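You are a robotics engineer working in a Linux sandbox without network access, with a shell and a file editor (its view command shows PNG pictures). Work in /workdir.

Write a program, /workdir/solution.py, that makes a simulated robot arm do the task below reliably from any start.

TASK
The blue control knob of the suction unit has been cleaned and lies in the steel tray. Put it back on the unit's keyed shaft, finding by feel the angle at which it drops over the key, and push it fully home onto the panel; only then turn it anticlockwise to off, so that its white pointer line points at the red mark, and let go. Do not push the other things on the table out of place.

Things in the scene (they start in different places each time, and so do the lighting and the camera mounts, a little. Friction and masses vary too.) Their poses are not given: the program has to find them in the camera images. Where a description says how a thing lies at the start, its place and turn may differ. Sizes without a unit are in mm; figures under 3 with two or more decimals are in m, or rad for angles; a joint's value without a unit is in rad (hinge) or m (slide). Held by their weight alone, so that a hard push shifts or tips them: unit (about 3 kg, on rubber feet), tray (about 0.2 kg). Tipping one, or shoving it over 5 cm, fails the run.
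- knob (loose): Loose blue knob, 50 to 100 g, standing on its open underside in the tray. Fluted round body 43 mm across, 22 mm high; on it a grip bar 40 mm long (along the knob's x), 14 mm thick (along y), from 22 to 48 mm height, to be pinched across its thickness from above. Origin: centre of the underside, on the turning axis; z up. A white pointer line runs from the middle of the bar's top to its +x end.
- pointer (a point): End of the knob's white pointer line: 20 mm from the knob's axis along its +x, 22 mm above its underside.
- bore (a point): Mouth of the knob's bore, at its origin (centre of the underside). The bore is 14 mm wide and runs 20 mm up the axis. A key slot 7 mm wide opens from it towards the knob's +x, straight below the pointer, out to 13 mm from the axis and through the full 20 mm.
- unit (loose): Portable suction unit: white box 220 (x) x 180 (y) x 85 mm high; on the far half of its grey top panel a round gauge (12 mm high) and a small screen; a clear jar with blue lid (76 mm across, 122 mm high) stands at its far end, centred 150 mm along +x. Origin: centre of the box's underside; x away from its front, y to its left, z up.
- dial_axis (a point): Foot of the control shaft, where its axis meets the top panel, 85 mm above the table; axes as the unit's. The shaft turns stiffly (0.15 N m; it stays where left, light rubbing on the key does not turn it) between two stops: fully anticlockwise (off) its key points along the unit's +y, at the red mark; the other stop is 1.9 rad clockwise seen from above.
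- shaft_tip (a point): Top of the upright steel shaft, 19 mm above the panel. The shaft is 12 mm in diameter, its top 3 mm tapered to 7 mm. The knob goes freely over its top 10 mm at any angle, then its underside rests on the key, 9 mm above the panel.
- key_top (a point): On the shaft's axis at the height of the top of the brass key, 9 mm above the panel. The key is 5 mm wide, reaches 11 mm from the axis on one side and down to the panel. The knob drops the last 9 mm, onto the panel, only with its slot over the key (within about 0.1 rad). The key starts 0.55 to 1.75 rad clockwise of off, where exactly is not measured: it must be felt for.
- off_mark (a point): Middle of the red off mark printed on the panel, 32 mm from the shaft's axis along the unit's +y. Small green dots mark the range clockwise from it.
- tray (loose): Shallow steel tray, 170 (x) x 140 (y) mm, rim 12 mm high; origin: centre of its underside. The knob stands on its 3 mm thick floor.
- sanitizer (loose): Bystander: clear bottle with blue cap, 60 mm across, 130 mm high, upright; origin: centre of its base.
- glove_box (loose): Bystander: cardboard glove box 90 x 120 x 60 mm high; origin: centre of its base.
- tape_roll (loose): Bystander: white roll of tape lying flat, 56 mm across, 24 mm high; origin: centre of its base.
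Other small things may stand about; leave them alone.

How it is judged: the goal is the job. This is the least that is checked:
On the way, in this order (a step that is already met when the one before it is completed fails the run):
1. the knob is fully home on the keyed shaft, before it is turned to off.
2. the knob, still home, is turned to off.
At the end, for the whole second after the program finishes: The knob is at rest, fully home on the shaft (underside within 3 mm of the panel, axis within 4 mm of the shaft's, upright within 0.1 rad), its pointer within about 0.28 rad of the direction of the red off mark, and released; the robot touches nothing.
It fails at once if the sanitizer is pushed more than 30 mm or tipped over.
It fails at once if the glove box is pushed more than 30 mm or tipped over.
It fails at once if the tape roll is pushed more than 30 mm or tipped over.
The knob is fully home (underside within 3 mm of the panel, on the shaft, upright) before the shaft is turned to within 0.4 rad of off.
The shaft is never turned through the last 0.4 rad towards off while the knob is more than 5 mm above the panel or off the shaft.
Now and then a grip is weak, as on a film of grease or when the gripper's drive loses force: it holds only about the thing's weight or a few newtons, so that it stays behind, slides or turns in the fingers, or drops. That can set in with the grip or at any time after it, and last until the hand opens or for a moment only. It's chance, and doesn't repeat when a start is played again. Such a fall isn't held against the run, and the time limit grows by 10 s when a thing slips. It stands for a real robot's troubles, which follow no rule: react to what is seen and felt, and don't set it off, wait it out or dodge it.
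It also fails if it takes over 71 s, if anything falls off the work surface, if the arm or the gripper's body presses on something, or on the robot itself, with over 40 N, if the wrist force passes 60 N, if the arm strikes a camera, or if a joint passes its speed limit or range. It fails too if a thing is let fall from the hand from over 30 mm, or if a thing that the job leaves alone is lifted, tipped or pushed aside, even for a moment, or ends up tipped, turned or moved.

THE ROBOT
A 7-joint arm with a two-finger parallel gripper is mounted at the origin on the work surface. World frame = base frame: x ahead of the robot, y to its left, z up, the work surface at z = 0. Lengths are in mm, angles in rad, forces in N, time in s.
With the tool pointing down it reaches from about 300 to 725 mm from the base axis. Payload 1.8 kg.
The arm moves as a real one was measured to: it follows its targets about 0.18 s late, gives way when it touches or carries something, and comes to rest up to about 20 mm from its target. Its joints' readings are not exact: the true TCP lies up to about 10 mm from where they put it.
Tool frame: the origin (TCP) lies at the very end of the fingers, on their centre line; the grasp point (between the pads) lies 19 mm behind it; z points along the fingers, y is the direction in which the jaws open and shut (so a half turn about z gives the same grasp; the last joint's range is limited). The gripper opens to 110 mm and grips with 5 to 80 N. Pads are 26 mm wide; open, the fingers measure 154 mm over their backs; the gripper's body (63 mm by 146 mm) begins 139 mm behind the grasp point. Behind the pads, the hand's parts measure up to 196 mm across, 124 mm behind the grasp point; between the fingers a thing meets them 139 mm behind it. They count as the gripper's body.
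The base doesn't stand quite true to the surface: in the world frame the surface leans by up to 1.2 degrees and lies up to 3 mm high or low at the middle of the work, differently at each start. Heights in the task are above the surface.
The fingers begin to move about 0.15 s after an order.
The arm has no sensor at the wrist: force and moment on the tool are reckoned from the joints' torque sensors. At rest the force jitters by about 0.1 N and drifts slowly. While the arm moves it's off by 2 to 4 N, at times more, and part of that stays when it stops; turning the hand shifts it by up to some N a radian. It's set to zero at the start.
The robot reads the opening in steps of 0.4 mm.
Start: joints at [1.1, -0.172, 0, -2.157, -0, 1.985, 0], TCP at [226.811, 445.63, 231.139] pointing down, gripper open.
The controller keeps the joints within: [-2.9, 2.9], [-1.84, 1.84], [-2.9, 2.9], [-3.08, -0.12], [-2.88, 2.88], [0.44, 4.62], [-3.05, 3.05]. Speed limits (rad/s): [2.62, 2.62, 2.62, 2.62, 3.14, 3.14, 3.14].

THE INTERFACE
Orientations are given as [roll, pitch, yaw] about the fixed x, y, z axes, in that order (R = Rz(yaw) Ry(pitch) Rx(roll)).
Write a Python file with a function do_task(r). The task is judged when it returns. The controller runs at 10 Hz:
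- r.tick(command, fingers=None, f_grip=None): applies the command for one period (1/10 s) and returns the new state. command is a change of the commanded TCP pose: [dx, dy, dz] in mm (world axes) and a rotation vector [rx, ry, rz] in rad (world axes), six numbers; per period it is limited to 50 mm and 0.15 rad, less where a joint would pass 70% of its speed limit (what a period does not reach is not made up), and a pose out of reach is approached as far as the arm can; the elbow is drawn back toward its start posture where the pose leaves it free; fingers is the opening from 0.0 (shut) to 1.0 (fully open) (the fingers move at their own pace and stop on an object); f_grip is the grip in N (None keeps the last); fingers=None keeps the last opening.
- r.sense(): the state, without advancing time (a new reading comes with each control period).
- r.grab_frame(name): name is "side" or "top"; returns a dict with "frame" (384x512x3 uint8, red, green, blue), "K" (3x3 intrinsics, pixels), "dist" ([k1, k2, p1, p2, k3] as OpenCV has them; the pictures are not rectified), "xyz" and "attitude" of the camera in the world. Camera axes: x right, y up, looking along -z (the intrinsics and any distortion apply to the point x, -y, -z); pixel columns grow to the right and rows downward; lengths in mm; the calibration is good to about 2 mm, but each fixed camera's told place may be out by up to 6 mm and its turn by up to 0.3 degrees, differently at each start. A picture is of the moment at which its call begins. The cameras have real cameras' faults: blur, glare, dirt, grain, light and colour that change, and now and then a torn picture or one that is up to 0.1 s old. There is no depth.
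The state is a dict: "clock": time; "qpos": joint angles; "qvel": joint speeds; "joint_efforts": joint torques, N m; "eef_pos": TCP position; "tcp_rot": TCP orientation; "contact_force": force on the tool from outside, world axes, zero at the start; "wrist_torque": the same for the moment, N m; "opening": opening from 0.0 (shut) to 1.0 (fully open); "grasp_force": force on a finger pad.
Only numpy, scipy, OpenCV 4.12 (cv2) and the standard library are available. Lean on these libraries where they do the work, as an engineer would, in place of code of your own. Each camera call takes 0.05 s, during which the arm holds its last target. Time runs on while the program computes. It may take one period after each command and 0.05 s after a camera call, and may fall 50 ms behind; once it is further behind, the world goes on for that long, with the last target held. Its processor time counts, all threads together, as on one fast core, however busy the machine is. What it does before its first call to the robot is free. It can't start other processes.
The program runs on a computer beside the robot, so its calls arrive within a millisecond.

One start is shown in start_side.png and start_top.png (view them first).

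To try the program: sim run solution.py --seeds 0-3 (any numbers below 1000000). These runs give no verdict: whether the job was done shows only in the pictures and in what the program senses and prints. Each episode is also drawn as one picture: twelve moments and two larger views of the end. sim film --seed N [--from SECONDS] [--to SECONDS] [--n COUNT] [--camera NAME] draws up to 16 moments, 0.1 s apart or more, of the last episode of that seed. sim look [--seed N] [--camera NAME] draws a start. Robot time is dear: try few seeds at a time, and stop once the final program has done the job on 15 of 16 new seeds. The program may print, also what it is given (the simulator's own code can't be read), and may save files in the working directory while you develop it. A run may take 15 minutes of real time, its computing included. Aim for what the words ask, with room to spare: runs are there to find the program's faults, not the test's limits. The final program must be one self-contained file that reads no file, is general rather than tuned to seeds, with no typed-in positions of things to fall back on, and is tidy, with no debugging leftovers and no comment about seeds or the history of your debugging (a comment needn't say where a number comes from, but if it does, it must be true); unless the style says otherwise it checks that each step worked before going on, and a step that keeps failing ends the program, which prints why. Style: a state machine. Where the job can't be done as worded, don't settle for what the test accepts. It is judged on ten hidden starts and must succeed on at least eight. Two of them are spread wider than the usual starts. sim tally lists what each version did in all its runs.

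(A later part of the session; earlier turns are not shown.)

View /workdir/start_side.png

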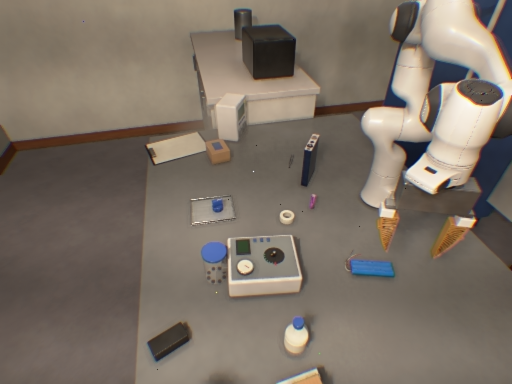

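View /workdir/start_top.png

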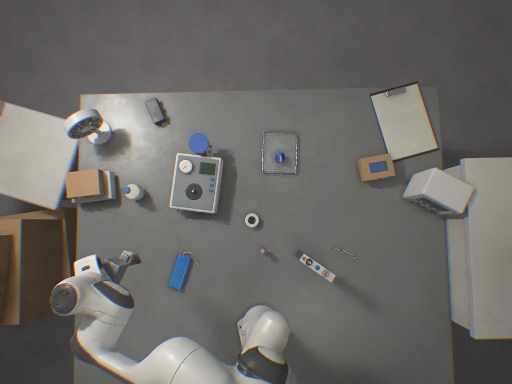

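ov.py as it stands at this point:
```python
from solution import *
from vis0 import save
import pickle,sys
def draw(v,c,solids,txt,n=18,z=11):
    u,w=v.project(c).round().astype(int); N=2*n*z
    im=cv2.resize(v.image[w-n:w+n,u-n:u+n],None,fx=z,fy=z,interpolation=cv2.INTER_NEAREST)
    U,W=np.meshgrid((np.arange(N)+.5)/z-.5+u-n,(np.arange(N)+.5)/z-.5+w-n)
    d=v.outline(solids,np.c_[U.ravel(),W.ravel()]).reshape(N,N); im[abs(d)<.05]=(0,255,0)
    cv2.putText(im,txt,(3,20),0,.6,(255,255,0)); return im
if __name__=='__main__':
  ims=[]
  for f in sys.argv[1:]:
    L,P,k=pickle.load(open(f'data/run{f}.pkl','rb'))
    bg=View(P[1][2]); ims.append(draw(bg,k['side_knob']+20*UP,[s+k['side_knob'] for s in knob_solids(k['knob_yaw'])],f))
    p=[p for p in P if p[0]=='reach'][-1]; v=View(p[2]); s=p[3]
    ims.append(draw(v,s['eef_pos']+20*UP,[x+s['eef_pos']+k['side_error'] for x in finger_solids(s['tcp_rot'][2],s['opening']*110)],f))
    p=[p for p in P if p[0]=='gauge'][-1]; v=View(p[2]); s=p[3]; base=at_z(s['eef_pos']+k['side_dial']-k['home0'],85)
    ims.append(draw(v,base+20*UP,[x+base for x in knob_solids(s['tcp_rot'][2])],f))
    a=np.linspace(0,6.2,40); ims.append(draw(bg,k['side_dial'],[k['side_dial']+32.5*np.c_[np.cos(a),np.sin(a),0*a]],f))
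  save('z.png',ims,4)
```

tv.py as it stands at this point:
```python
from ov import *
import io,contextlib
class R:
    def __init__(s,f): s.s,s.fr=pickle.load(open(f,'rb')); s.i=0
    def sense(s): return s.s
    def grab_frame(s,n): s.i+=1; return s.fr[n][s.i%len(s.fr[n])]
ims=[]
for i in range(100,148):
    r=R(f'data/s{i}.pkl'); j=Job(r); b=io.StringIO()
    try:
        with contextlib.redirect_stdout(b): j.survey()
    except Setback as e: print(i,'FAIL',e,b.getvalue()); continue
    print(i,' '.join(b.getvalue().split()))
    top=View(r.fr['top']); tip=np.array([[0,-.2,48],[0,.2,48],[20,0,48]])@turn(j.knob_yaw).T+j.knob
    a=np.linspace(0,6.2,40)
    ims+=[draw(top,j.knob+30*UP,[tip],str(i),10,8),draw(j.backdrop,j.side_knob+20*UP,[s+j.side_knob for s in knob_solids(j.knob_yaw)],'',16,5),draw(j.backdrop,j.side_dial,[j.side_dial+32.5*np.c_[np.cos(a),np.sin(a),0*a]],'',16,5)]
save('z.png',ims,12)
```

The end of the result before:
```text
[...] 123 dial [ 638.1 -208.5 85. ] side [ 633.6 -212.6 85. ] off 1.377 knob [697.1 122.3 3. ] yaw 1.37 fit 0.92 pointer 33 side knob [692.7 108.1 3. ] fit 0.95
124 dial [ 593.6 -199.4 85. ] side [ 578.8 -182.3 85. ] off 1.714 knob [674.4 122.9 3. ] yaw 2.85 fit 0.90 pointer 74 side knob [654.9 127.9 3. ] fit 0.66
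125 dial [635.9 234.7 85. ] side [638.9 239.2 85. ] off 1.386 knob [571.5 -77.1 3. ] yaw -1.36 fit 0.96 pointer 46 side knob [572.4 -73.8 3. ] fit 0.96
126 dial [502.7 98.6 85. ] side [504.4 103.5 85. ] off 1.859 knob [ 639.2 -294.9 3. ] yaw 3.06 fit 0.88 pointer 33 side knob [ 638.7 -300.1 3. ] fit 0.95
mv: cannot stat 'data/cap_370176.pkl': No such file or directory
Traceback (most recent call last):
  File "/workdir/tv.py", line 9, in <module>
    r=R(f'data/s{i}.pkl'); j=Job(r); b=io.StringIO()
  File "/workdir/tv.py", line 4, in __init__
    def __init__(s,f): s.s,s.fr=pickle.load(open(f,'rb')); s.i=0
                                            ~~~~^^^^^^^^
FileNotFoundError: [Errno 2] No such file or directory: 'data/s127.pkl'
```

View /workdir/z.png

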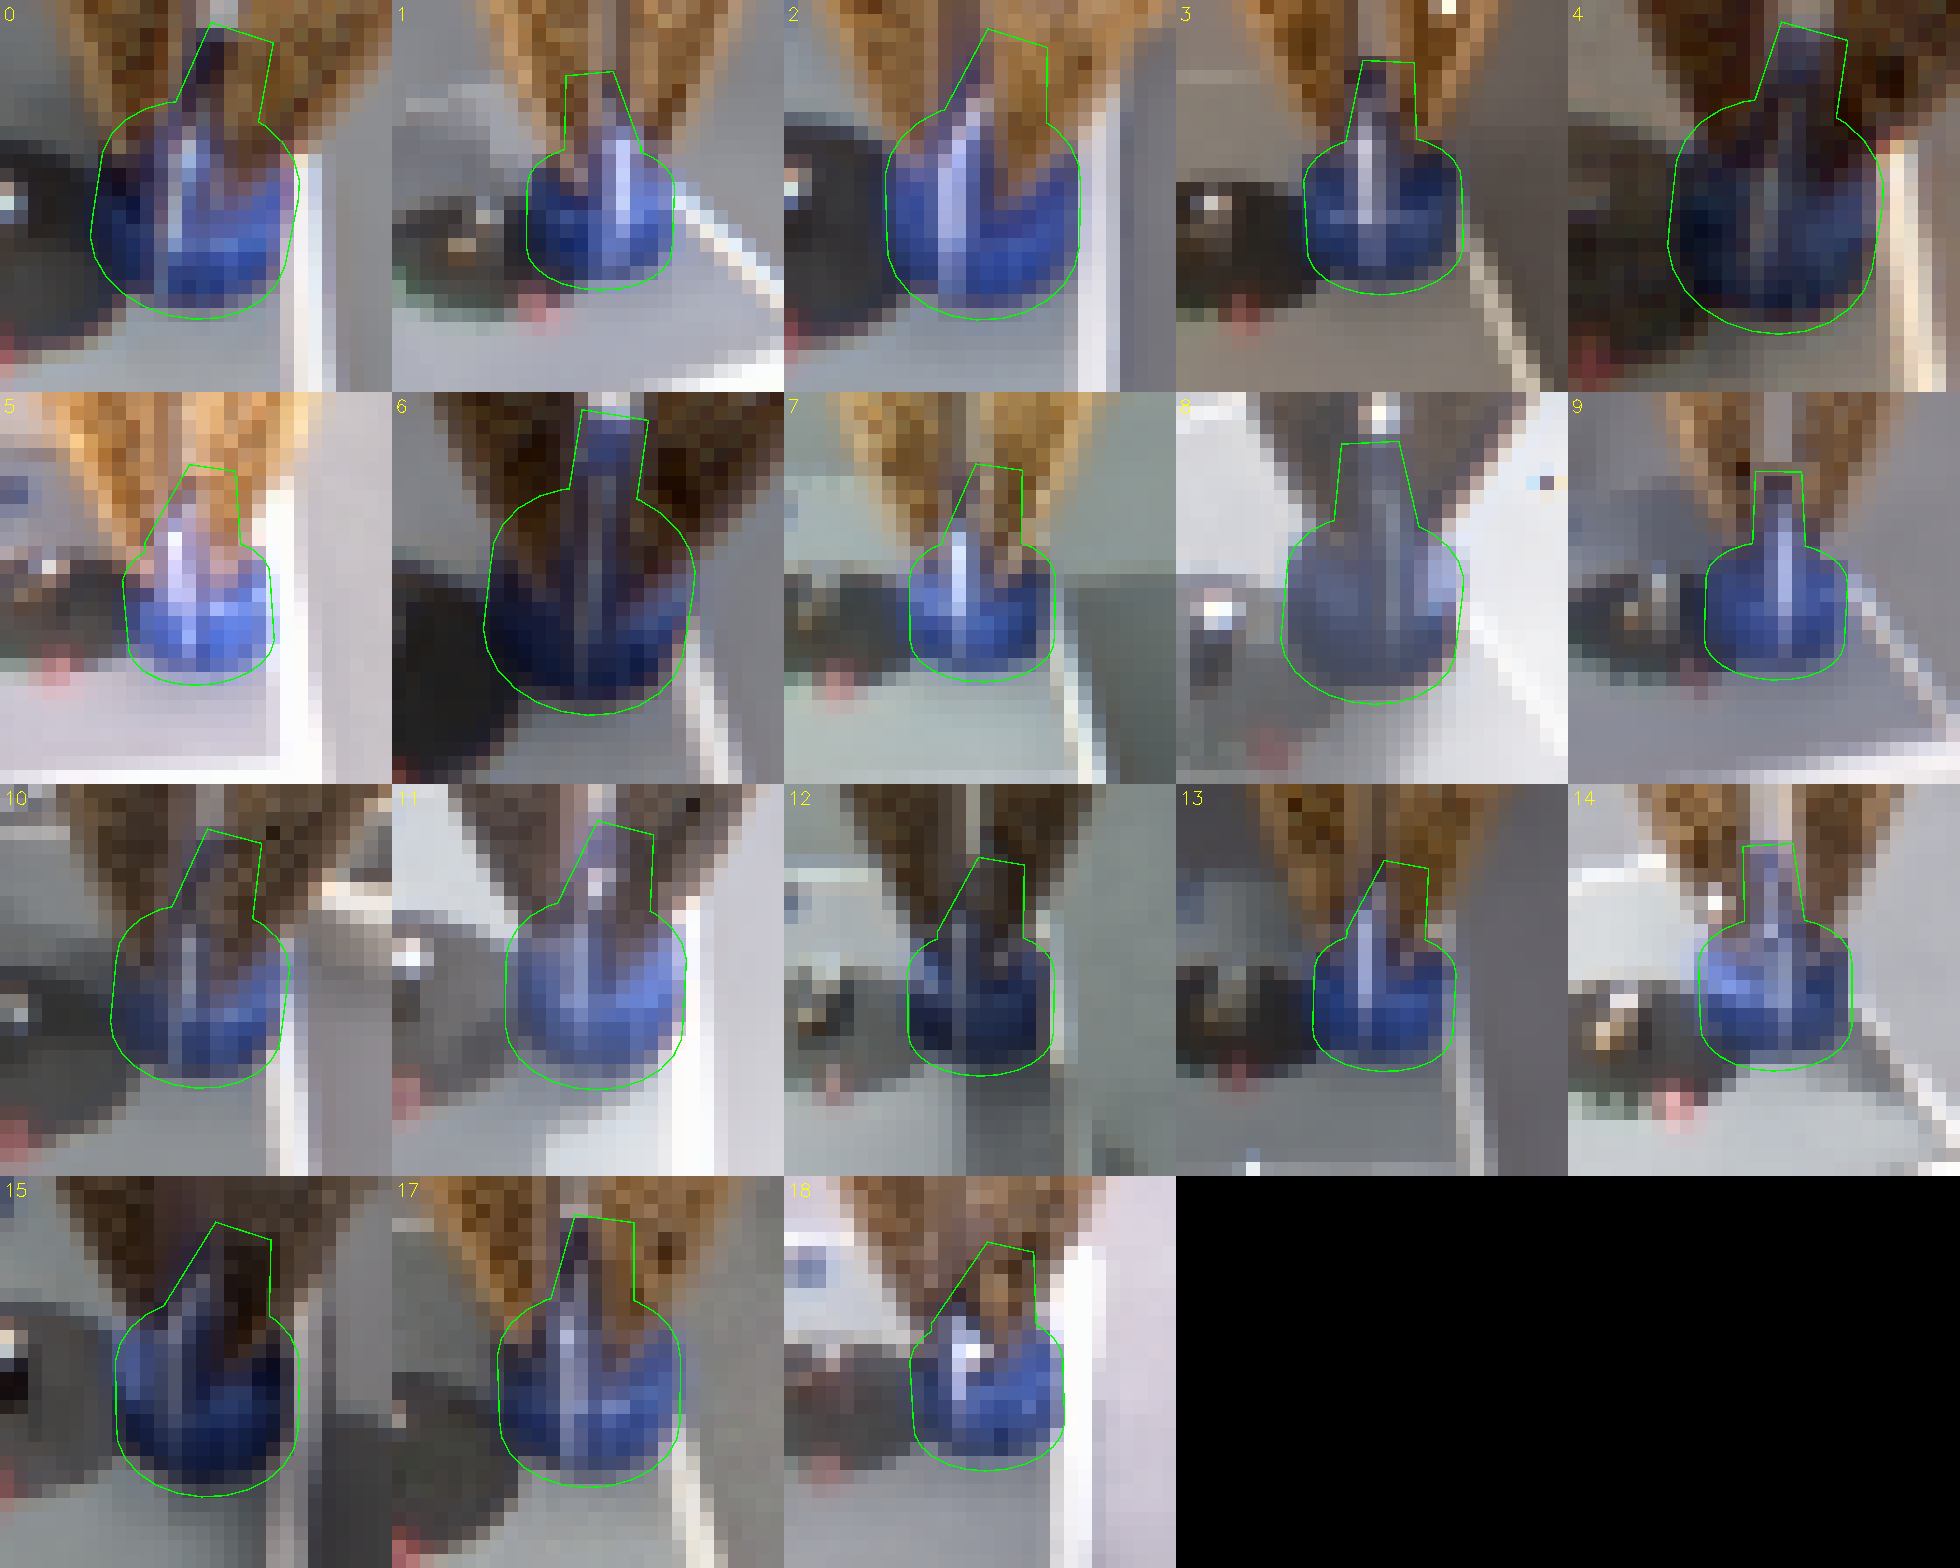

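```bash
cd /workdir; sed -i "s/^    r=R(f'data/    if i==127: continue\n    r=R(f'data/" tv.py; python3 tv.py | tail -20; python3 -c "
from ov import *
s,fr=pickle.load(open('data/s111.pkl','rb')); t,sd=View(fr['top']),View(fr['side'])
cv2.imwrite('z2.png',cv2.resize(np.clip(np.hstack([t.image,sd.image]),0,255).astype('uint8')[:,:,::-1],None,fx=2,fy=2))
print(find_unit(t))"
```

View /workdir/z.png

View /workdir/z2.png

```text
128 dial [422.4 -95.4 85. ] side [427.2 -85.4 85. ] off 1.514 knob [584.1 294.4 3. ] yaw 1.74 fit 0.92 pointer 45 side knob [586. 294.1 3. ] fit 0.84
129 dial [ 523.2 -290.6 85. ] side [ 522.9 -291.9 85. ] off 1.803 knob [507.2 149.4 3. ] yaw -2.76 fit 0.93 pointer 66 side knob [506. 139.5 3. ] fit 0.87
130 dial [ 577. -148.3 85. ] side [ 578. -152.6 85. ] off 1.509 knob [655.9 135. 3. ] yaw -2.63 fit 0.87 pointer 59 side knob [654.2 123.4 3. ] fit 0.94
131 dial [600.7 244.6 85. ] side [604.2 252.9 85. ] off 1.365 knob [ 655.6 -101.4 3. ] yaw 2.41 fit 0.92 pointer 80 side knob [656.7 -98.9 3. ] fit 0.88
132 dial [ 590.3 -294.8 85. ] side [ 584.3 -293.7 85. ] off 1.790 knob [506.6 139.8 3. ] yaw -0.99 fit 0.91 pointer 71 side knob [498.4 141.4 3. ] fit 0.94
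133 dial [497.7 256.3 85. ] side [490.6 254.9 85. ] off 1.622 knob [ 541.4 -134.1 3. ] yaw -0.52 fit 0.94 pointer 51 side knob [ 530.4 -142.9 3. ] fit 0.97
134 dial [ 462.5 -285.3 85. ] side [ 465.1 -266.8 85. ] off 1.734 knob [630.5 206.7 3. ] yaw -1.54 fit 0.92 pointer 54 side knob [631.2 211. 3. ] fit 0.66
135 dial [592.7 244.2 85. ] side [596. 266.8 85. ] off 1.867 knob [ 547.7 -237.1 3. ] yaw -2.58 fit 0.92 pointer 73 side knob [ 544.8 -223.7 3. ] fit 0.97
136 dial [524.9 182.8 85. ] side [523.2 187.3 85. ] off 1.498 knob [ 637. -137.5 3. ] yaw -0.12 fit 0.93 pointer 62 side knob [ 631.4 -131.8 3. ] fit 0.92
137 dial [468. 276.1 85. ] side [476.3 270.9 85. ] off 1.648 knob [ 526.7 -200.1 3. ] yaw -2.26 fit 0.91 pointer 69 side knob [ 532.4 -216.9 3. ] fit 0.97
138 dial [580.9 286.9 85. ] side [582.1 295.9 85. ] off 1.838 knob [ 550.3 -222.5 3. ] yaw -2.79 fit 0.93 pointer 50 side knob [ 548.8 -217.4 3. ] fit 0.95
139 dial [664.4 92.8 85. ] side [659.9 102.2 85. ] off 1.316 knob [ 618.5 -199.9 3. ] yaw -1.54 fit 0.96 pointer 66 side knob [ 614. -192.4 3. ] fit 0.92
140 dial [554.7 143.8 85. ] side [560.3 152.3 85. ] off 1.411 knob [ 499.7 -225.7 3. ] yaw 1.88 fit 0.86 pointer 71 side knob [ 500.4 -222.8 3. ] fit 0.93
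141 dial [ 572.3 -112.6 85. ] side [ 570.2 -108.8 85. ] off 1.376 knob [476.4 263.9 3. ] yaw 0.66 fit 0.90 pointer 53 side knob [472.8 260.6 3. ] fit 0.85
142 dial [507.3 -54.7 85. ] side [514.6 -47.6 85. ] off 1.840 knob [549.2 239. 3. ] yaw -3.10 fit 0.90 pointer 38 side knob [551.5 233.9 3. ] fit 0.89
143 FAIL the dial is not to be seen 
144 dial [ 559.9 -318.7 85. ] side [ 570.2 -317.8 85. ] off 1.319 knob [541.8 78.9 3. ] yaw 0.90 fit 0.96 pointer 57 side knob [551.4 71.8 3. ] fit 0.94
145 dial [474.1 171.1 85. ] side [481.6 175. 85. ] off 1.401 knob [ 614.4 -119.5 3. ] yaw -1.27 fit 0.95 pointer 47 side knob [ 621.1 -122.9 3. ] fit 0.95
146 dial [578.6 254.5 85. ] side [573. 255.1 85. ] off 1.481 knob [ 635.7 -153.9 3. ] yaw -0.76 fit 0.94 pointer 63 side knob [ 625.3 -160.3 3. ] fit 0.95
147 dial [ 503.7 -269. 85. ] side [ 509. -251.5 85. ] off 1.593 knob [697.2 86. 3. ] yaw -2.33 fit 0.91 pointer 63 side knob [697.4 91.4 3. ] fit 0.82
(array([467.27047759, 223.61425141,  85.        ]), np.float64(0.09614319036123907))
```

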